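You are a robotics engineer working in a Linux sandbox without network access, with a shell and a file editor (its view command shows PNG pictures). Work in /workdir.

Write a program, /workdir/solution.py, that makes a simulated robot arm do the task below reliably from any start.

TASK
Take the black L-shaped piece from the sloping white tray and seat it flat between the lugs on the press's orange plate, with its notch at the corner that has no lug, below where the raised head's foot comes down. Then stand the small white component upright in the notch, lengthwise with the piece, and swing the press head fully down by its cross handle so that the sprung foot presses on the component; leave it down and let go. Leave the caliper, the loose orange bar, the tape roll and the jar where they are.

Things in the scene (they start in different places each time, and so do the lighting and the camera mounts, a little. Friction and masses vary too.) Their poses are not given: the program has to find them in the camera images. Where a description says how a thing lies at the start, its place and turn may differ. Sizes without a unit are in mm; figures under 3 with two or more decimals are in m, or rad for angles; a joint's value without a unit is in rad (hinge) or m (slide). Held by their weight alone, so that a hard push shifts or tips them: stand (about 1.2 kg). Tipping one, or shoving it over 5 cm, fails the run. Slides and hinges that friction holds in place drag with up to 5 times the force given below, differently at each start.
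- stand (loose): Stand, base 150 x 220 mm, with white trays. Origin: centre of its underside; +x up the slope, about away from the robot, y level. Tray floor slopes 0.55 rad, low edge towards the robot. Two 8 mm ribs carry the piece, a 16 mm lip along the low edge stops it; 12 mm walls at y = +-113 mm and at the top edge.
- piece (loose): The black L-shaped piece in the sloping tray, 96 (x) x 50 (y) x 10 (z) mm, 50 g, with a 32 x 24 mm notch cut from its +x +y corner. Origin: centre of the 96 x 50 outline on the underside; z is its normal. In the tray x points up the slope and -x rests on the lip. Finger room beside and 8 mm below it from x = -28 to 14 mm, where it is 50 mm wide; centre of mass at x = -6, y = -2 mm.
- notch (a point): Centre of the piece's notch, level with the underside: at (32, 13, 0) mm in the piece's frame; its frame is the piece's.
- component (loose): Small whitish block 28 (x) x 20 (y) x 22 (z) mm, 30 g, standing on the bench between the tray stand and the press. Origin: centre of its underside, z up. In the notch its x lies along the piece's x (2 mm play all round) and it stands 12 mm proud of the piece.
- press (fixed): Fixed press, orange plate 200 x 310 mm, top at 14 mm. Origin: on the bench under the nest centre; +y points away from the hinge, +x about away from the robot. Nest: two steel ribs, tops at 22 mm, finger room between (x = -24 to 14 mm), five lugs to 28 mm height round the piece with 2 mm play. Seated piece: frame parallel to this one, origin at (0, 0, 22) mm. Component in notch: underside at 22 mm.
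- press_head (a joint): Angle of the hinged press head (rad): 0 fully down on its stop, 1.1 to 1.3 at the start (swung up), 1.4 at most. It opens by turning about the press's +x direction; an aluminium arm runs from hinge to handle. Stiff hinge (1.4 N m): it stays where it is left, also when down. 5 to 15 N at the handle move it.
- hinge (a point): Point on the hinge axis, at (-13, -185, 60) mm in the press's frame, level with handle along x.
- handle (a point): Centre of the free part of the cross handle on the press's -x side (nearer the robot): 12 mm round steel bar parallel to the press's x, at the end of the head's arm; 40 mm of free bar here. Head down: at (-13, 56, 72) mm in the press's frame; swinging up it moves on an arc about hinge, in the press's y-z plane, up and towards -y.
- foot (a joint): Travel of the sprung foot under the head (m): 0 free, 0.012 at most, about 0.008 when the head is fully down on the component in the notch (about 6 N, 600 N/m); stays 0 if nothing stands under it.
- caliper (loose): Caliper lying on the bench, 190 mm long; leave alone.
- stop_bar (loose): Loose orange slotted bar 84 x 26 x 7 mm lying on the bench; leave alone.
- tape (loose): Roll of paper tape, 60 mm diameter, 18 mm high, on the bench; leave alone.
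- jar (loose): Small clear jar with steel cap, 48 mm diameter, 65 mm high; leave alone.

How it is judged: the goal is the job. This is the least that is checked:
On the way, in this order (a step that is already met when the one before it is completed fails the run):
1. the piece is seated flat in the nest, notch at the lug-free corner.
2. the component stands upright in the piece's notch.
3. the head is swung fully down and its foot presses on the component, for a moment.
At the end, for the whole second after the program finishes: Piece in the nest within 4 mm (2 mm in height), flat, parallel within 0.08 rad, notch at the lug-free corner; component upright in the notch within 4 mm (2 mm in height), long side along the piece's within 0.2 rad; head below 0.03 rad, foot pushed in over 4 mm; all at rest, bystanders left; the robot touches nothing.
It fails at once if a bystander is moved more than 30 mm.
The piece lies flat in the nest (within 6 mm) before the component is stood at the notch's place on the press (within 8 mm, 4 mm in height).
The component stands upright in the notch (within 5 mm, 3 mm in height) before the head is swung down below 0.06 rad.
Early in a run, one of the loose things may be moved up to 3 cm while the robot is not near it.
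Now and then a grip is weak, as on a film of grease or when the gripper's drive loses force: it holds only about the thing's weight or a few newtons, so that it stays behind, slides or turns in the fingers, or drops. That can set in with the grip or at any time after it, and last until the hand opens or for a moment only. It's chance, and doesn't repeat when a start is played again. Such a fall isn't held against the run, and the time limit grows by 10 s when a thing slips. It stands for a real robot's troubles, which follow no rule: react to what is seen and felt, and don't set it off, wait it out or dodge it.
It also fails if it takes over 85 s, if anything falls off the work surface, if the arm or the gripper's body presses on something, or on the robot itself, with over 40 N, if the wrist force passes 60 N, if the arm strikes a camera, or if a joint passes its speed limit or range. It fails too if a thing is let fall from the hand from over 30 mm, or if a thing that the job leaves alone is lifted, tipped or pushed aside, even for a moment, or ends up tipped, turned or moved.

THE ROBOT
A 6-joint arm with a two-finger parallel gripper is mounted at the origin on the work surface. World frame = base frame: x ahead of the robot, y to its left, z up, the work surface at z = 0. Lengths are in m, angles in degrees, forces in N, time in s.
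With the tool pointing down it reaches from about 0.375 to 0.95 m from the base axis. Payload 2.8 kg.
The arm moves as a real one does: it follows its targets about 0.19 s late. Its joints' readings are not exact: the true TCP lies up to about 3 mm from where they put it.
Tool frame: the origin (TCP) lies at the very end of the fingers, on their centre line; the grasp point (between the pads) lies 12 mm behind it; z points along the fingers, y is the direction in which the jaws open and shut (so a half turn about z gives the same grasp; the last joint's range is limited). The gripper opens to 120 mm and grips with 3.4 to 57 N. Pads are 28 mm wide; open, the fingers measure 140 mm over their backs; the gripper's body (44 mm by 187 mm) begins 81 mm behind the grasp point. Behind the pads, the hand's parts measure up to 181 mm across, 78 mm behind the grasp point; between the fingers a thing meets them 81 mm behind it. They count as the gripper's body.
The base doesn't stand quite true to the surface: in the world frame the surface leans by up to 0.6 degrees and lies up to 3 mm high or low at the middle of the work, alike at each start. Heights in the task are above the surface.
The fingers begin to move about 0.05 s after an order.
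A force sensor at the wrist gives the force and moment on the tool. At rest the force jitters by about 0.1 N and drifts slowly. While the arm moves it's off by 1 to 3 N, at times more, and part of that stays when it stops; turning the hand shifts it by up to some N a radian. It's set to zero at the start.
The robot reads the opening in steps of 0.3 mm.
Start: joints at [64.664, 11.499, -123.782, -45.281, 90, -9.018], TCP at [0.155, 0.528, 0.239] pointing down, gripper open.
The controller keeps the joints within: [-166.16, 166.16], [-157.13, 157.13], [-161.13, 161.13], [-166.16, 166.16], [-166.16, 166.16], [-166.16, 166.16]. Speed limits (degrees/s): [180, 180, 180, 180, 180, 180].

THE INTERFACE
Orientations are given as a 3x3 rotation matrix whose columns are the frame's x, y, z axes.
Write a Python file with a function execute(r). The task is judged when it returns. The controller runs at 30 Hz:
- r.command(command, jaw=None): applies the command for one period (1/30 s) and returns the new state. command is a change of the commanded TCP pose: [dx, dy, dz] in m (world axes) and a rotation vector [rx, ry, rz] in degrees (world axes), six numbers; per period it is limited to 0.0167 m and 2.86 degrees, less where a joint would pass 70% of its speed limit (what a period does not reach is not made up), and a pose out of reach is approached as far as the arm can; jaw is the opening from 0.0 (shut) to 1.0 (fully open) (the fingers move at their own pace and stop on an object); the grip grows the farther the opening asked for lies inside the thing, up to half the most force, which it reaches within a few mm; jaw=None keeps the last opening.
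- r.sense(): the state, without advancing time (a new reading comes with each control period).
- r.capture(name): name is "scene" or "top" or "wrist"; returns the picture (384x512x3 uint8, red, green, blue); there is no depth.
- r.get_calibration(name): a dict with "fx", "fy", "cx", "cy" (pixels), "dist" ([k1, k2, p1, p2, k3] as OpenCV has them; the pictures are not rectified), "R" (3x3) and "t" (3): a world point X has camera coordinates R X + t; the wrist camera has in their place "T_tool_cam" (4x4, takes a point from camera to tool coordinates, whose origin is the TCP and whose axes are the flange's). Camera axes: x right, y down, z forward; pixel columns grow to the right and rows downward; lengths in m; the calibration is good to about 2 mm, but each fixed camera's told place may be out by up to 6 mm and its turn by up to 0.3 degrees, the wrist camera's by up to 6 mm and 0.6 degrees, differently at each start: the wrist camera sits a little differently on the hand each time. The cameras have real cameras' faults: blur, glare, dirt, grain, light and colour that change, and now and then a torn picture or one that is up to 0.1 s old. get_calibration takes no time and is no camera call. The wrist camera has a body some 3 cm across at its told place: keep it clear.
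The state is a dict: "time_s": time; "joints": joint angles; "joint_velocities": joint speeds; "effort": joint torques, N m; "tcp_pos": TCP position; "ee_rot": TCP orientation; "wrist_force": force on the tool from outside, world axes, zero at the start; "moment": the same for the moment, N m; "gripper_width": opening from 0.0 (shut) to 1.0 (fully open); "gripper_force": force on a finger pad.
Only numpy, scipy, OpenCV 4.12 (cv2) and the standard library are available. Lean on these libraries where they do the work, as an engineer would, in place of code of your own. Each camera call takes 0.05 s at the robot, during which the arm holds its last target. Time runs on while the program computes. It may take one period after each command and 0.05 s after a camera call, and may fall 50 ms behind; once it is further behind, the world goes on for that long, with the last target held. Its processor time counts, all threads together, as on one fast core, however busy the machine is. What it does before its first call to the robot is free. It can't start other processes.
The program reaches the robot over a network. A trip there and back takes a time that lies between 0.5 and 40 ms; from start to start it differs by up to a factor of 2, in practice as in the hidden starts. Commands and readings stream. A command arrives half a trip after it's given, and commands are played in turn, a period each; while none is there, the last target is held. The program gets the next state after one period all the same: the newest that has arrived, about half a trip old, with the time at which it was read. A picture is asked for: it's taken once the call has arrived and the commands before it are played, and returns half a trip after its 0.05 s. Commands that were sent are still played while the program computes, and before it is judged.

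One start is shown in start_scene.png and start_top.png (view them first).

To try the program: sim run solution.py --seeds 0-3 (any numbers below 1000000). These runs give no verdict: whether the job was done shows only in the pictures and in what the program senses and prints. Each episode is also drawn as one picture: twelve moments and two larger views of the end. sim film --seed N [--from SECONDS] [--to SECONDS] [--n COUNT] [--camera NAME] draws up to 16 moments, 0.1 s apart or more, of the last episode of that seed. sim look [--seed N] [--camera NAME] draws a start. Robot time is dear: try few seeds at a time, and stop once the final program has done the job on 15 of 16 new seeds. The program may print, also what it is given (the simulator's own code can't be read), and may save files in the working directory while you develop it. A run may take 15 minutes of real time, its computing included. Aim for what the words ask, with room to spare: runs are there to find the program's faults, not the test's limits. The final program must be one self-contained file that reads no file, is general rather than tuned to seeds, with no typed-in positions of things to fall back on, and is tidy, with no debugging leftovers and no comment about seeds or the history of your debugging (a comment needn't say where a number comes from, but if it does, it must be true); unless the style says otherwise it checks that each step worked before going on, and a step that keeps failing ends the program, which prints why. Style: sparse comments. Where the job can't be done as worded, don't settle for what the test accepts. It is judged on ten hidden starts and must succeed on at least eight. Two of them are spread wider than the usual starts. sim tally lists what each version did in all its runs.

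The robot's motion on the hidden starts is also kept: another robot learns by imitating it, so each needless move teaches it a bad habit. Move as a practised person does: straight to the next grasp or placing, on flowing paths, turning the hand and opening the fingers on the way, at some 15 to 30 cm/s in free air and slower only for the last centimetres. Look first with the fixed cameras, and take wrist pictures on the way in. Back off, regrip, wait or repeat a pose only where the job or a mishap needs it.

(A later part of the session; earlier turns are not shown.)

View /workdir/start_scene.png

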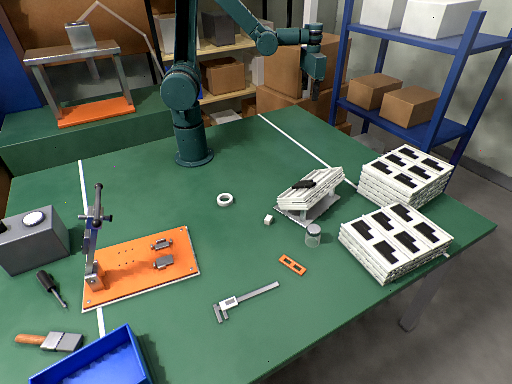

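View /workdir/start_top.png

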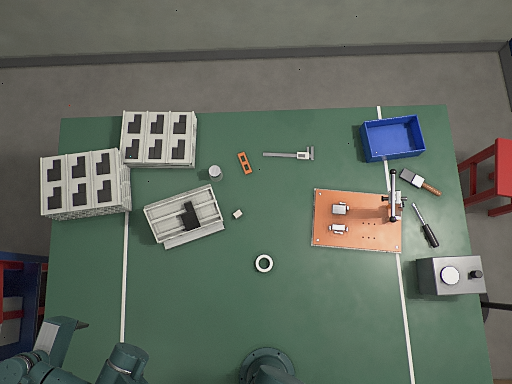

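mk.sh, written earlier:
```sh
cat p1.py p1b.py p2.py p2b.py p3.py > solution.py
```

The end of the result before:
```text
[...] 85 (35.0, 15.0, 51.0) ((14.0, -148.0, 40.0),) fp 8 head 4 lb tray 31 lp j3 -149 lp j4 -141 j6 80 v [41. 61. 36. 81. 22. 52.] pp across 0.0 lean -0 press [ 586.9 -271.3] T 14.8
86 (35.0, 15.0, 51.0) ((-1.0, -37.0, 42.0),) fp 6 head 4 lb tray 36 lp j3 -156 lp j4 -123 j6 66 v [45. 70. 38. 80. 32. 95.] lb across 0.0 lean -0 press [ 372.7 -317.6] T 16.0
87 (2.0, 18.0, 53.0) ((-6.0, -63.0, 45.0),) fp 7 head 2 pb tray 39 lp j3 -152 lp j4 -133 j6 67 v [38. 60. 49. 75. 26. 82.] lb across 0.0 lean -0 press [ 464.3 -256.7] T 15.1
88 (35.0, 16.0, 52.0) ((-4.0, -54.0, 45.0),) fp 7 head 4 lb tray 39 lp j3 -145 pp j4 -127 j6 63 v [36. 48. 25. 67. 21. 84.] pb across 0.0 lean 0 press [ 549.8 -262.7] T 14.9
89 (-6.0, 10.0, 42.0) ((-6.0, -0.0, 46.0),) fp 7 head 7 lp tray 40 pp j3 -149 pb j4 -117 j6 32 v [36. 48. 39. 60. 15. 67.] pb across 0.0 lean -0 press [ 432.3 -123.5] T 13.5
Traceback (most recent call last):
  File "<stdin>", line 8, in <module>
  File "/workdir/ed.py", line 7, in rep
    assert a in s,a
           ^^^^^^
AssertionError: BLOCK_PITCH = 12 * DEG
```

```bash
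cd /workdir && grep -n "BLOCK_PITCH" p*.py | head; cat > rs.py <<'E'
import sys,pickle,numpy as np
import solution as S
np.set_printoptions(precision=1,suppress=True,linewidth=200)
for s in sys.argv[1:]:
    log,pics,fits,cal=pickle.load(open(f'd/r{s}.pkl','rb'))
    t=np.array([l[2]['time_s'] for l in log]);C=S.START[:3,3]+np.cumsum([l[0][:3] for l in log],0)
    for n,p,a,b in pics[4:]:
        i=np.searchsorted(t,a['time_s']+1e-6)-1
        f=lambda st:((np.array(st['tcp_pos'])-C[i])*1e3,round(np.abs(st['joint_velocities']).max()*S.DEG*400,1),round(st['time_s']-a['time_s'],2))
        print(s,round(a['time_s'],1),*f(a),'|',*f(b),'|',*(f(log[i+1][2]) if i+1<len(log) else ()))
E
python3 rs.py 13 26 23
```

```text
p1b.py:15:BLOCK_PITCH = 12 * DEG
p3.py:470:                for pitch in (BLOCK_PITCH, -BLOCK_PITCH):
13 2.5 [-1.5  0.6  1. ] 18.6 0.0 | [-1.   0.4  0.7] 8.7 0.09 | [-0.9  0.4  0.5] 7.0 0.12
13 6.2 [-1.3  1.4  0.4] 9.8 0.0 | [-0.8  0.8  0.1] 3.7 0.1 | [-0.7  0.7  0. ] 3.4 0.13
13 8.1 [-0.1 -0.4 -1.8] 11.2 0.0 | [-0.1 -0.5 -1.7] 6.8 0.1 | [-0.3 -0.3 -1.9] 2.4 0.13
13 9.6 [-0.5 -1.9 -1.1] 8.4 0.0 | [-0.6 -1.1 -1.1] 4.3 0.09 | [-0.6 -0.5 -0.9] 2.0 0.22
13 10.6 [-2.2  1.5  0. ] 16.0 0.0 | [-1.2  0.8 -0.1] 5.2 0.09 | [-1.1  0.7 -0.1] 4.1 0.12
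13 13.6 [-0.2 -1.8 -0.7] 10.0 0.0 | [-0.3 -1.1 -0.5] 4.0 0.09 | [-0.4 -0.8 -0.5] 2.3 0.18
13 15.2 [-0.7 -0.  -2.1] 7.6 0.0 | [-0.5 -0.1 -1.9] 5.9 0.1 | [-0.8  0.  -2.2] 0.8 0.13
13 16.9 [-2.1 -2.4  0.4] 17.0 0.0 | [-1.1 -1.4  0.2] 6.2 0.1 | [-1.  -1.1  0.1] 5.7 0.13
13 19.6 [1.1 1.1 1.1] 7.7 0.0 | [0.5 0.6 0.5] 4.3 0.09 | [0.4 0.5 0.3] 3.1 0.12
13 21.5 [-0.5 -0.2 -2.3] 8.2 0.0 | [ 0.6 -0.5 -1.1] 8.4 0.09 | [ 0.1 -0.3 -1.7] 6.8 0.12
13 23.6 [-1.2  3.7  0.5] 17.8 0.0 | [-1.1  2.  -0.3] 9.8 0.09 | [-1.   1.7 -0.3] 7.4 0.12
13 30.2 [ 0.2 -0.5 -0.9] 7.1 0.0 | [-0.2 -0.4 -0.9] 3.1 0.1 |
26 2.7 [-0.2  0.7  1.6] 16.6 0.0 | [-0.2  0.4  0.9] 10.0 0.08 | [-0.2  0.3  0.7] 7.6 0.11
26 6.0 [-1.4  2.2  0.1] 8.3 0.0 | [-0.9  1.4 -0.1] 4.1 0.08 | [-0.9  1.1 -0.1] 3.3 0.12
26 7.8 [-0.3 -0.2 -1.7] 7.5 0.0 | [ 0.1 -0.5 -1.2] 4.1 0.08 | [-0.2 -0.3 -1.6] 4.0 0.12
26 9.8 [ 2.7 -2.2  2.8] 19.0 0.0 | [ 1.6 -1.5  1.7] 10.2 0.08 | [ 1.3 -1.3  1.3] 8.8 0.12
26 12.6 [-0.3  2.   0.7] 9.8 0.0 | [-0.3  1.2  0.3] 5.0 0.08 | [-0.3  0.9  0.1] 5.2 0.12
26 14.8 [-0.5 -0.1 -2.2] 11.5 0.0 | [ 0.5 -0.5 -1. ] 4.0 0.08 | [ 0.1 -0.3 -1.5] 7.7 0.12
26 16.9 [-0.7  4.2 -0.4] 17.4 0.0 | [-0.6  2.2 -0.5] 9.3 0.08 | [-0.5  1.8 -0.4] 7.5 0.12
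26 23.3 [ 0.2 -0.4 -1.1] 7.8 0.0 | [-0.2 -0.3 -1. ] 4.2 0.08 |
23 2.8 [-2.3  0.4  1.1] 19.0 0.0 | [-1.4  0.2  0.6] 9.6 0.08 | [-1.2  0.2  0.4] 6.9 0.12
23 6.5 [-0.1  0.8  0.6] 9.6 0.0 | [-0.1  0.5  0.3] 6.3 0.08 | [-0.1  0.4  0.2] 5.1 0.12
23 8.7 [-1.  -0.7 -1.4] 6.7 0.0 | [-0.9 -0.4 -1.2] 5.2 0.08 | [-0.9 -0.4 -1.2] 5.2 0.12
23 10.1 [ 0.4 -0.7 -1.9] 12.0 0.0 | [-0.3 -0.2 -2.4] 22.1 0.08 | [-0.3 -0.3 -2.3] 13.4 0.12
23 11.9 [-3.3 -2.9  0.4] 19.1 0.0 | [-2.1 -1.9 -0. ] 9.2 0.08 | [-1.8 -1.6 -0.1] 7.9 0.12
23 14.6 [ 1.4 -0.3  0.7] 8.7 0.0 | [ 0.8 -0.2  0.3] 5.0 0.08 | [ 0.6 -0.2  0.2] 4.8 0.12
23 17.0 [-0.4 -0.3 -1.5] 9.8 0.0 | [-0.2 -0.3 -1.3] 4.2 0.08 | [-0.3 -0.3 -1.4] 6.2 0.12
23 19.1 [-1.7  4.  -2.1] 16.9 0.0 | [-1.6  2.5 -2. ] 9.2 0.08 | [-1.5  2.1 -2. ] 7.2 0.12
23 25.5 [-0.2 -0.4 -0.9] 8.4 0.0 | [-0.4 -0.3 -0.9] 3.2 0.08 |
```

```bash
cd /workdir && python3 - <<'E'
from ed import rep
rep('p1b.py','BLOCK_PITCH = 12 * DEG','BLOCK_PITCH = 14 * DEG')
rep('p3.py','frame(z=15.5 * MM, yaw=across','frame(z=16 * MM, yaw=across',
"via = [here + 45 * MM * UP, self.clear_of_head(here) + 70 * MM * UP] + via","via = [here + self.on_press(0, 8, 28), self.clear_of_head(here) + 40 * MM * UP] + via",
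"arm.release(70 * MM)","arm.release(80 * MM)",
"self.on_press(0, 140, 100)","self.on_press(0, 105, 130)",
"[goal[:3, 3] + 24 * MM * UP], 0.12","[goal[:3, 3] + 18 * MM * UP], 0.12",
"TURN_RATE = 58 * DEG\n","TURN_RATE = 58 * DEG\nJOINT_RATE = 105 * DEG\n",
'''def elbow_bend(tool):
    """Bend of the third joint for a tool pose."""
''','''def arm_bends(tool):
    """Bends of the second, third and fourth joints for a tool pose."""
''',
'''    reach = norm(plane @ wrist - 0.2 * np.array([-up, out]) / np.hypot(out, up) - [0, 0.33])
    return np.arccos(np.clip((reach ** 2 - 0.419 ** 2 - 0.369 ** 2) / (2 * 0.419 * 0.369), -1, 1))
''','''    reach = plane @ wrist - 0.2 * np.array([-up, out]) / np.hypot(out, up) - [0, 0.33]
    upper, fore = 0.419, 0.369
    elbow = np.arccos(np.clip((reach @ reach - upper ** 2 - fore ** 2) / (2 * upper * fore), -1, 1))
    shoulder = np.arctan2(*reach) - np.arctan2(fore * np.sin(elbow), upper + fore * np.cos(elbow))
    return shoulder, elbow, np.arctan2(-up, out) - shoulder - elbow


def elbow_bend(tool):
    return arm_bends(tool)[1]
''',
"np.linspace(0, 1, 150))","np.linspace(0, 1, 151))","np.ones(150)]","np.ones(len(way))]",
'''            if max(elbow_bend(frame(*row) @ FLIP) for row in np.c_[curve, angles][5::10]) < limit:
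''','''            bends = np.array([arm_bends(frame(*row) @ FLIP) for row in np.c_[curve, angles][::10]])
            if bends[:, 1].max() < limit:
''',"return curve, angles\n","return curve, angles, bends\n",
"curve, angles = self.route","curve, angles, bends = self.route",
'''        The hand turns during the share `turn` of the way.
''','''        The hand turns during the share `turn` of the way. Also returns the arm's bends at
        every tenth place.
''',
'''        bend = norm(np.gradient(np.gradient(curve, s, axis=0), s, axis=0), axis=1)
''','''        curvature = norm(np.gradient(np.gradient(curve, s, axis=0), s, axis=0), axis=1)
''',
'''        limit = np.minimum(ACCELERATION / (bend + 1e-6), (TURN_RATE / (twisting + 1e-6)) ** 2)
        limit = np.minimum(limit, speed ** 2)
''','''        bending = np.interp(s, s[::10], np.abs(np.gradient(bends, s[::10], axis=0)).max(1))
        limit = 1 / np.max([curvature / ACCELERATION, (twisting / TURN_RATE) ** 2,
                            (bending / JOINT_RATE) ** 2, np.full(len(s), speed ** -2)], 0)
''')
E
sh mk.sh; python3 plan.py
```

```text
0 (-6.0, 9.0, 38.0) ((-3.0, -157.0, 52.0),) fp 5 head 7 lp tray 42 lp j3 -148 lp j4 -131 j6 26 v [40. 65. 42. 90. 25. 64.] h across 0.0 lean 0 press [ 500.5 -123.3] T 12.8
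1 (-6.0, 12.0, 40.0) ((-20.0, -167.0, -6.0),) fp 6 head 7 lp tray 32 pb j3 -148 pp j4 -130 j6 51 v [35. 45. 28. 82. 20. 71.] lp across 0.0 lean -0 press [571.1 -88.4] T 13.5
2 (-6.0, 12.0, 40.0) ((10.0, -251.0, -94.0),) fp 6 head 7 lp tray 42 pb j3 -147 pp j4 -131 j6 36 v [38. 54. 28. 77. 21. 30.] lp across 0.0 lean -0 press [ 547.5 -194.2] T 13.1
3 (-6.0, 12.0, 40.0) ((-11.0, -23.0, 48.0),) fp 6 head 7 lp tray 42 lp j3 -149 lp j4 -133 j6 40 v [35. 71. 30. 89. 22. 30.] h across 0.0 lean 0 press [ 480.1 -130.7] T 12.8
4 (-6.0, 9.0, 38.0) ((37.0, -160.0, 27.0),) fp 4 head 7 lp tray 19 lp j3 -155 pp j4 -146 j6 40 v [ 42.  62.  36. 101.  23.  79.] lp across 0.0 lean -0 press [ 565.2 -150.6] T 13.3
5 (-6.0, 12.0, 40.0) ((-61.0, -182.0, 19.0),) fp 6 head 7 lp tray 27 pb j3 -144 pp j4 -126 j6 46 v [33. 57. 29. 71. 23. 32.] h across 0.0 lean -0 press [ 507.1 -233.6] T 13.8
6 (-6.0, 12.0, 40.0) ((-13.0, -15.0, 50.0),) fp 6 head 7 lp tray 44 lp j3 -155 lp j4 -142 j6 66 v [45. 65. 38. 80. 28. 47.] pp across 0.0 lean -0 press [ 527.4 -187.3] T 14.2
7 (-2.0, 12.0, 36.0) ((-15.0, 30.0, 52.0),) fp 5 head 5 pb tray 46 pp j3 -156 lp j4 -140 j6 42 v [ 41. 100.  46. 107.  21.  46.] h across 0.0 lean -0 press [ 391.9 -158.1] T 13.4
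8 (-6.0, 9.0, 38.0) ((-5.0, -23.0, 43.0),) fp 4 head 7 lp tray 37 lp j3 -155 lp j4 -144 j6 38 v [ 41.  67.  36. 102.  26.  91.] pp across 0.0 lean 0 press [ 467.8 -210.1] T 13.5
9 (-6.0, 9.0, 38.0) ((-169.0, -116.0, 15.0),) fp 3 head 7 lp tray 28 pb j3 -152 lp j4 -138 j6 70 v [37. 62. 30. 86. 24. 93.] pb across 0.0 lean -0 press [ 459.2 -273.2] T 15.0
10 (-6.0, 12.0, 40.0) ((-18.0, -30.0, 53.0),) fp 6 head 7 lp tray 47 pp j3 -155 pp j4 -149 j6 44 v [46. 65. 37. 99. 24. 84.] lp across 0.0 lean 0 press [ 524.7 -209.8] T 13.9
11 (-6.0, 9.0, 41.0) ((-6.0, 15.0, 56.0),) fp 3 head 1 lp tray 46 lp j3 -157 lp j4 -116 j6 72 v [44. 76. 37. 88. 25. 87.] h across 0.0 lean -16 press [ 419.  -237.8] T 15.4
12 (-6.0, 9.0, 38.0) ((-11.0, -42.0, 50.0),) fp 4 head 7 lp tray 44 lp j3 -153 lp j4 -132 j6 62 v [43. 74. 35. 96. 30. 82.] h across 0.0 lean -0 press [ 467.4 -132.9] T 14.2
13 (-6.0, 9.0, 38.0) ((-6.0, -67.0, 51.0),) fp 4 head 7 lp tray 45 lp j3 -146 lp j4 -134 j6 38 v [38. 60. 34. 78. 23. 48.] pp across 0.0 lean 0 press [ 575.6 -106.3] T 13.2
14 (-6.0, 9.0, 41.0) ((-5.0, -155.0, 49.0),) fp 4 head 1 lp tray 32 lp j3 -152 pp j4 -117 j6 56 v [36. 55. 48. 88. 31. 52.] lp across 0.0 lean -16 press [ 555.4 -133.8] T 13.2
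15 (-6.0, 12.0, 40.0) ((-10.0, -24.0, 49.0),) fp 6 head 7 lp tray 43 pp j3 -148 lp j4 -130 j6 58 v [36. 78. 39. 99. 21. 54.] h across 0.0 lean -0 press [466.9 -85.7] T 13.2
16 (-6.0, 9.0, 38.0) ((-79.0, -231.0, -40.0),) fp 4 head 7 lp tray 20 pb j3 -157 lp j4 -145 j6 40 v [ 48.  72.  39. 106.  27.  98.] pb across 0.0 lean -0 press [ 479.7 -122.3] T 13.7
17 (-6.0, 9.0, 42.0) ((-15.0, -23.0, 55.0),) fp 3 head 0 lp tray 45 lp j3 -156 lp j4 -122 j6 27 v [ 40.  86.  43. 106.  18.  31.] h across 0.0 lean -20 press [ 428.9 -138.5] T 12.9
18 (-6.0, 12.0, 40.0) ((-17.0, -22.0, 53.0),) fp 5 head 7 lp tray 47 lp j3 -156 lp j4 -136 j6 96 v [42. 72. 33. 91. 26. 53.] h across 0.0 lean -0 press [ 422.6 -257. ] T 15.1
19 (-6.0, 9.0, 38.0) ((-11.0, -16.0, 53.0),) fp 4 head 7 lp tray 47 lp j3 -153 lp j4 -132 j6 55 v [45. 61. 29. 79. 32. 77.] h across 0.0 lean -0 press [ 506.7 -182.6] T 14.4
20 (-6.0, 9.0, 38.0) ((-3.0, -54.0, 47.0),) fp 4 head 7 lp tray 41 lp j3 -153 lp j4 -144 j6 41 v [41. 62. 36. 98. 22. 58.] pp across 0.0 lean 0 press [ 504.1 -184.2] T 12.6
21 (32.0, 13.0, 39.0) ((-9.0, 17.0, 54.0),) fp 5 head 0 lb tray 48 lp j3 -148 pp j4 -131 j6 124 v [36. 44. 51. 89. 19. 65.] lp across 1.6 lean 0 press [ 502.7 -114.4] T 14.7
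22 (-6.0, 12.0, 40.0) ((-8.0, 27.0, 46.0),) fp 6 head 7 lp tray 40 lp j3 -146 pp j4 -133 j6 36 v [36. 57. 30. 87. 21. 83.] pp across 0.0 lean -0 press [ 540.5 -155. ] T 13.0
23 (-3.0, 13.0, 36.0) ((-10.0, 33.0, 54.0),) fp 4 head 7 pb tray 48 pp j3 -156 h j4 -127 j6 41 v [ 36.  99.  40. 107.  21.  35.] h across 0.0 lean -0 press [ 385.4 -174.9] T 13.6
24 (-6.0, 9.0, 38.0) ((4.0, -244.0, -91.0),) fp 3 head 7 lp tray 20 pb j3 -156 lp j4 -144 j6 44 v [43. 69. 38. 90. 23. 56.] pp across 0.0 lean -0 press [ 488.6 -252.8] T 14.5
25 (-6.0, 12.0, 40.0) ((-9.0, -34.0, 48.0),) fp 6 head 7 lp tray 42 lp j3 -156 lp j4 -140 j6 69 v [ 41.  92.  36. 107.  21.  84.] h across 0.0 lean -0 press [ 421.3 -133.1] T 14.1
27 (32.0, 13.0, 39.0) ((-11.0, 5.0, 48.0),) fp 4 head 0 lb tray 42 lp j3 -153 lp j4 -133 j6 121 v [37. 50. 36. 72. 21. 66.] pp across 1.6 lean -0 press [ 430.2 -140.4] T 15.6
28 (-6.0, 12.0, 40.0) ((33.0, -151.0, 38.0),) fp 5 head 7 lp tray 31 lp j3 -142 lp j4 -124 j6 83 v [39. 47. 26. 70. 31. 82.] pb across 0.0 lean 0 press [ 612. -135.] T 14.8
29 (-6.0, 9.0, 38.0) ((-16.0, -52.0, 53.0),) fp 4 head 7 lp tray 47 lp j3 -155 pp j4 -144 j6 73 v [ 36.  80.  33. 102.  21.  86.] h across 0.0 lean -0 press [ 433.9 -175.7] T 14.2
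30 (-6.0, 9.0, 38.0) ((-10.0, 14.0, 44.0),) fp 4 head 7 lp tray 38 lp j3 -156 lp j4 -141 j6 79 v [44. 62. 35. 78. 30. 84.] pb across 0.0 lean -0 press [ 505.2 -219.7] T 15.2
31 (-6.0, 9.0, 38.0) ((-6.0, -57.0, 49.0),) fp 4 head 7 lp tray 43 lp j3 -154 lp j4 -135 j6 75 v [ 40.  86.  40. 106.  22.  89.] h across 0.0 lean -0 press [ 421.5 -170.1] T 14.4
32 (-6.0, 12.0, 40.0) ((35.0, -245.0, -110.0),) fp 6 head 7 lp tray 29 pb j3 -148 lp j4 -127 j6 38 v [32. 78. 45. 98. 21. 30.] h across 0.0 lean 0 press [ 446. -165.] T 13.9
33 (-6.0, 12.0, 40.0) ((-13.0, -38.0, 51.0),) fp 5 head 7 lp tray 45 lp j3 -152 lp j4 -133 j6 38 v [43. 64. 31. 82. 29. 40.] h across 0.0 lean -0 press [ 500.4 -161.2] T 13.4
34 (-6.0, 9.0, 38.0) ((-6.0, -1.0, 54.0),) fp 3 head 7 lp tray 48 lp j3 -156 lp j4 -145 j6 85 v [ 43.  75.  40. 104.  23.  46.] pp across 0.0 lean -0 press [ 442.1 -201.6] T 14.6
35 (-6.0, 9.0, 42.0) ((-12.0, -61.0, 57.0),) fp 3 head 6 lp tray 46 lp j3 -153 lp j4 -104 j6 71 v [36. 58. 48. 82. 33. 79.] h across 0.0 lean -24 press [ 526.  -171.8] T 14.0
36 (-6.0, 12.0, 44.0) ((23.0, -156.0, 36.0),) fp 6 head 7 lp tray 19 lp j3 -154 lp j4 -110 j6 69 v [38. 66. 49. 90. 31. 76.] h across 0.0 lean -24 press [ 499.6 -119.5] T 13.9
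37 (-6.0, 9.0, 38.0) ((-11.0, -29.0, 50.0),) fp 3 head 7 lp tray 44 lp j3 -148 pb j4 -130 j6 28 v [34. 52. 33. 79. 19. 29.] pp across 0.0 lean -0 press [ 553.3 -201.1] T 13.7
38 (-6.0, 9.0, 38.0) ((-7.0, -31.0, 50.0),) fp 4 head 1 lp tray 43 pp j3 -157 lp j4 -141 j6 68 v [39. 74. 29. 90. 23. 85.] lp across 0.0 lean -4 press [ 412.8 -261. ] T 14.7
39 (-0.0, 17.0, 40.0) ((14.0, -241.0, -34.0),) fp 6 head 7 pb tray 30 lb j3 -153 pp j4 -141 j6 37 v [ 37.  69.  44. 101.  21.  76.] lp across 0.0 lean -0 press [ 486.  -127.2] T 13.3
40 (-6.0, 12.0, 40.0) ((-13.0, -165.0, 55.0),) fp 5 head 7 lp tray 46 lp j3 -150 pp j4 -137 j6 89 v [39. 58. 32. 82. 20. 56.] lp across 0.0 lean -0 press [ 521.9 -189.1] T 14.4
41 (-6.0, 12.0, 40.0) ((-13.0, -29.0, 53.0),) fp 6 head 7 lp tray 47 lp j3 -151 lp j4 -132 j6 40 v [34. 78. 42. 96. 21. 30.] h across 0.0 lean 0 press [ 463.5 -114.4] T 13.0
42 (-6.0, 9.0, 38.0) ((-2.0, 7.0, 45.0),) fp 3 head 7 lp tray 39 lp j3 -157 lp j4 -149 j6 24 v [ 43.  79.  47. 104.  22.  36.] pp across 0.0 lean -0 press [ 541.1 -249.9] T 14.5
43 (-6.0, 12.0, 40.0) ((78.0, -158.0, 30.0),) fp 5 head 7 lp tray 26 lp j3 -157 lp j4 -142 j6 50 v [51. 53. 38. 70. 34. 86.] lb across 0.0 lean -0 press [ 594.8 -319.3] T 15.2
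44 (-6.0, 9.0, 38.0) ((114.0, -206.0, -128.0),) fp 2 head 7 lp tray 27 lb j3 -156 lp j4 -130 j6 59 v [39. 84. 43. 92. 24. 39.] h across 0.0 lean -0 press [ 358.5 -287.7] T 16.4
45 (-6.0, 12.0, 40.0) ((-5.0, -48.0, 46.0),) fp 6 head 7 lp tray 40 lp j3 -151 lp j4 -137 j6 35 v [36. 74. 46. 96. 19. 44.] h across 0.0 lean -0 press [ 457.3 -171.4] T 13.4
46 (-6.0, 12.0, 40.0) ((-8.0, -153.0, 41.0),) fp 6 head 7 lp tray 28 lp j3 -152 pb j4 -127 j6 67 v [34. 48. 37. 98. 18. 60.] lp across 0.0 lean -0 press [ 599.8 -115.4] T 14.0
48 (-6.0, 9.0, 38.0) ((-6.0, 36.0, 51.0),) fp 4 head 7 lp tray 45 pp j3 -157 lp j4 -121 j6 84 v [41. 59. 39. 62. 30. 46.] pp across 0.0 lean -0 press [ 381.6 -156.4] T 15.1
49 (-6.0, 12.0, 40.0) ((-4.0, -47.0, 43.0),) fp 5 head 7 lp tray 37 lp j3 -147 lp j4 -127 j6 82 v [36. 69. 34. 92. 23. 53.] h across 0.0 lean -0 press [ 488. -123.] T 14.7
50 (-6.0, 9.0, 38.0) ((-6.0, 34.0, 46.0),) fp 4 head 7 lp tray 40 pp j3 -148 lp j4 -138 j6 22 v [ 38.  75.  48. 105.  19.  41.] pp across 0.0 lean 0 press [ 617.  -106.2] T 13.1
51 (-6.0, 12.0, 40.0) ((3.0, -38.0, 43.0),) fp 5 head 7 lp tray 37 lp j3 -151 pp j4 -145 j6 39 v [42. 71. 40. 98. 22. 74.] pp across 0.0 lean -0 press [ 616.4 -261.3] T 14.2
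52 (-6.0, 12.0, 40.0) ((50.0, -162.0, 28.0),) fp 5 head 7 lp tray 24 lp j3 -146 lp j4 -125 j6 51 v [44. 41. 46. 59. 30. 47.] lp across 0.0 lean -0 press [ 623.  -308.8] T 14.2
53 (-6.0, 12.0, 40.0) ((-7.0, -51.0, 47.0),) fp 5 head 7 lp tray 41 lp j3 -136 pb j4 -114 j6 49 v [38. 47. 30. 68. 19. 66.] h across 0.0 lean -0 press [ 582.7 -239.7] T 15.2
54 (-6.0, 12.0, 40.0) ((-6.0, -25.0, 46.0),) fp 5 head 7 lp tray 40 pp j3 -157 pp j4 -141 j6 57 v [39. 59. 36. 87. 24. 89.] lb across 0.0 lean -0 press [ 507.  -296.9] T 14.8
55 (-6.0, 12.0, 40.0) ((1.0, -35.0, 40.0),) fp 5 head 7 lp tray 34 lp j3 -142 lp j4 -116 j6 67 v [39. 49. 32. 64. 30. 92.] pb across 0.0 lean -0 press [ 551.8 -269.3] T 15.5
56 (32.0, 13.0, 39.0) ((-8.0, -52.0, 49.0),) fp 3 head 0 lb tray 43 lp j3 -157 lp j4 -133 j6 115 v [42. 56. 47. 69. 25. 86.] lb across 1.6 lean -0 press [ 368.9 -131.3] T 15.9
57 (-6.0, 12.0, 40.0) ((-5.0, -21.0, 44.0),) fp 6 head 7 lp tray 38 lp j3 -156 lp j4 -132 j6 65 v [44. 76. 35. 80. 25. 49.] h across 0.0 lean 0 press [ 372.1 -301.7] T 14.9
58 (-6.0, 12.0, 40.0) ((-6.0, -16.0, 46.0),) fp 5 head 7 lp tray 40 pp j3 -148 lp j4 -130 j6 38 v [32. 76. 31. 95. 21. 32.] h across 0.0 lean -0 press [477.2 -65.3] T 12.7
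59 (32.0, 13.0, 39.0) ((39.0, -159.0, 31.0),) fp 4 head 0 lb tray 18 lp j3 -154 pp j4 -119 j6 119 v [35. 43. 55. 92. 20. 67.] lp across 1.6 lean -16 press [ 580.3 -171.6] T 15.2
60 (-6.0, 12.0, 40.0) ((20.0, -159.0, 42.0),) fp 5 head 7 lp tray 36 lp j3 -135 pp j4 -110 j6 65 v [35. 45. 24. 63. 27. 50.] h across 0.0 lean 0 press [ 630.1 -142.1] T 14.0
61 (-6.0, 9.0, 42.0) ((45.0, -154.0, 25.0),) fp 4 head 0 lp tray 10 lp j3 -152 lp j4 -110 j6 71 v [36. 50. 50. 77. 31. 74.] lp across 0.0 lean -20 press [594.  -60.8] T 13.6
62 (-6.0, 12.0, 40.0) ((-6.0, -26.0, 51.0),) fp 5 head 7 lp tray 45 pp j3 -156 pb j4 -134 j6 57 v [ 52.  67.  32.  86.  25. 102.] lb across 0.0 lean -0 press [ 434.  -270.4] T 14.4
63 (-6.0, 9.0, 38.0) ((-7.0, 8.0, 45.0),) fp 4 head 7 lp tray 39 lp j3 -151 pb j4 -121 j6 81 v [33. 41. 41. 77. 13. 53.] lb across 0.0 lean -0 press [ 552.4 -225.7] T 14.9
64 (35.0, 16.0, 55.0) ((2.0, -45.0, 48.0),) fp 3 head 9 lb tray 39 lp j3 -157 lp j4 -127 j6 81 v [42. 60. 40. 97. 23. 86.] pp across 0.0 lean -12 press [ 517.1 -262.2] T 15.3
65 (-6.0, 12.0, 40.0) ((-6.0, 17.0, 51.0),) fp 6 head 7 lp tray 45 pp j3 -143 pp j4 -123 j6 51 v [34. 56. 30. 66. 24. 81.] lb across 0.0 lean -0 press [ 522.3 -217.5] T 13.9
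66 (-6.0, 12.0, 40.0) ((-3.0, -18.0, 45.0),) fp 6 head 7 lp tray 39 lp j3 -141 pb j4 -119 j6 73 v [31. 43. 36. 66. 18. 70.] pb across 0.0 lean 0 press [ 620.3 -231.1] T 15.1
67 (-6.0, 9.0, 38.0) ((86.0, -222.0, -86.0),) fp 4 head 7 lp tray 34 lb j3 -155 lp j4 -141 j6 44 v [ 42.  94.  47. 106.  21.  53.] h across 0.0 lean 0 press [407.3 -66.4] T 13.7
68 (-6.0, 12.0, 40.0) ((-6.0, -26.0, 46.0),) fp 5 head 7 lp tray 40 pp j3 -147 lp j4 -124 j6 58 v [33. 69. 36. 82. 23. 37.] h across 0.0 lean -0 press [ 467.4 -198.6] T 14.7
69 (35.0, 16.0, 55.0) ((-6.0, 21.0, 45.0),) fp 4 head 9 lb tray 37 lp j3 -154 pb j4 -139 j6 37 v [ 40.  52.  66. 108.  22.  66.] pb across 0.0 lean -12 press [ 574.5 -297.5] T 13.7
70 (-2.0, 14.0, 35.0) ((-6.0, 27.0, 51.0),) fp 4 head 7 pb tray 45 pp j3 -150 h j4 -125 j6 97 v [ 36.  89.  57. 107.  20.  80.] h across 0.0 lean -0 press [ 429.4 -104. ] T 15.2
71 (-6.0, 9.0, 38.0) ((50.0, -150.0, 46.0),) fp 4 head 7 lp tray 37 lp j3 -156 lp j4 -144 j6 38 v [49. 68. 40. 82. 31. 41.] pp across 0.0 lean -0 press [ 510.8 -145.3] T 13.4
72 (-6.0, 12.0, 40.0) ((-23.0, -182.0, -5.0),) fp 5 head 7 lp tray 14 pb j3 -155 lp j4 -146 j6 30 v [ 41.  77.  41. 106.  20.  34.] pp across 0.0 lean -0 press [ 506.  -199.7] T 14.3
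73 (-6.0, 12.0, 44.0) ((25.0, -155.0, 42.0),) fp 5 head 2 lp tray 27 lp j3 -155 lp j4 -114 j6 30 v [36. 46. 51. 78. 22. 73.] pb across 0.0 lean -20 press [ 602.4 -193.5] T 13.5
74 (-6.0, 9.0, 38.0) ((-9.0, -16.0, 45.0),) fp 3 head 7 lp tray 39 lp j3 -151 lp j4 -128 j6 59 v [37. 68. 36. 74. 24. 38.] h across 0.0 lean -0 press [ 407.5 -302.5] T 14.3
75 (-6.0, 12.0, 40.0) ((-6.0, 4.0, 51.0),) fp 6 head 7 lp tray 45 pp j3 -152 lp j4 -138 j6 40 v [36. 76. 35. 94. 22. 87.] h across 0.0 lean -0 press [ 456.6 -154.3] T 13.2
76 (-6.0, 9.0, 38.0) ((-4.0, -15.0, 42.0),) fp 3 head 7 lp tray 36 lp j3 -157 pp j4 -144 j6 32 v [40. 64. 40. 99. 25. 32.] pp across 0.0 lean -0 press [ 632.5 -251.9] T 14.8
77 (-6.0, 9.0, 38.0) ((-5.0, 20.0, 41.0),) fp 3 head 7 lp tray 35 lp j3 -149 lp j4 -133 j6 27 v [36. 55. 29. 74. 24. 35.] pp across 0.0 lean -0 press [ 522.3 -282.8] T 14.8
78 (-6.0, 12.0, 40.0) ((36.0, -163.0, 35.0),) fp 5 head 7 lp tray 30 lp j3 -144 pb j4 -123 j6 36 v [37. 44. 31. 62. 29. 41.] h across 0.0 lean -0 press [ 610.5 -237.8] T 14.8
79 (-6.0, 12.0, 40.0) ((2.0, -18.0, 41.0),) fp 5 head 7 lp tray 35 lp j3 -156 lp j4 -141 j6 44 v [47. 63. 39. 83. 30. 43.] h across 0.0 lean 0 press [ 484.4 -214.3] T 13.9
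80 (-6.0, 9.0, 38.0) ((-13.0, 8.0, 43.0),) fp 3 head 7 lp tray 37 lp j3 -149 lp j4 -120 j6 48 v [37. 74. 37. 88. 23. 34.] h across 0.0 lean -0 press [ 389.2 -298.2] T 15.4
81 (-6.0, 5.0, 39.0) ((-1.0, -51.0, 48.0),) fp 6 head 1 lp tray 39 lp j3 -156 lp j4 -122 j6 22 v [ 42.  84.  38. 106.  16.  35.] h across 0.0 lean -16 press [445.2 -88.6] T 12.9
82 (-6.0, 12.0, 40.0) ((64.0, -188.0, -58.0),) fp 5 head 7 lp tray 22 pb j3 -151 lp j4 -138 j6 33 v [44. 49. 33. 70. 26. 42.] lp across 0.0 lean -0 press [ 550.8 -318.3] T 14.9
83 (-6.0, 9.0, 38.0) ((68.0, -165.0, -63.0),) fp 3 head 7 lp tray 34 pb j3 -154 lp j4 -131 j6 59 v [43. 47. 35. 62. 24. 87.] pb across 0.0 lean 0 press [ 419.3 -282.6] T 15.6
84 (-6.0, 12.0, 40.0) ((63.0, -177.0, -92.0),) fp 5 head 7 lp tray 5 pb j3 -147 pp j4 -130 j6 78 v [35. 59. 51. 82. 21. 63.] h across 0.0 lean -0 press [ 507.9 -199.3] T 15.6
85 (-6.0, 12.0, 40.0) ((2.0, -1.0, 44.0),) fp 6 head 7 lp tray 38 lp j3 -150 lp j4 -140 j6 80 v [41. 61. 36. 81. 22. 53.] pp across 0.0 lean -0 press [ 586.9 -271.3] T 14.8
86 (-6.0, 12.0, 40.0) ((-0.0, -38.0, 43.0),) fp 5 head 7 lp tray 37 lp j3 -156 lp j4 -122 j6 67 v [46. 74. 38. 87. 32. 96.] lb across 0.0 lean -0 press [ 372.7 -317.6] T 15.9
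87 (-3.0, 13.0, 36.0) ((-6.0, -64.0, 46.0),) fp 4 head 7 pb tray 40 lp j3 -152 lp j4 -132 j6 68 v [39. 63. 50. 81. 26. 82.] lb across 0.0 lean -0 press [ 464.3 -256.7] T 15.1
88 (-6.0, 12.0, 40.0) ((-3.0, -56.0, 47.0),) fp 5 head 7 lp tray 41 lp j3 -145 pp j4 -127 j6 63 v [36. 50. 26. 69. 22. 83.] pb across 0.0 lean -0 press [ 549.8 -262.7] T 14.9
89 (-6.0, 12.0, 40.0) ((-6.0, -0.0, 46.0),) fp 5 head 7 lp tray 40 pp j3 -149 pb j4 -116 j6 32 v [36. 48. 39. 78. 15. 67.] pb across 0.0 lean -0 press [ 432.3 -123.5] T 13.4
```

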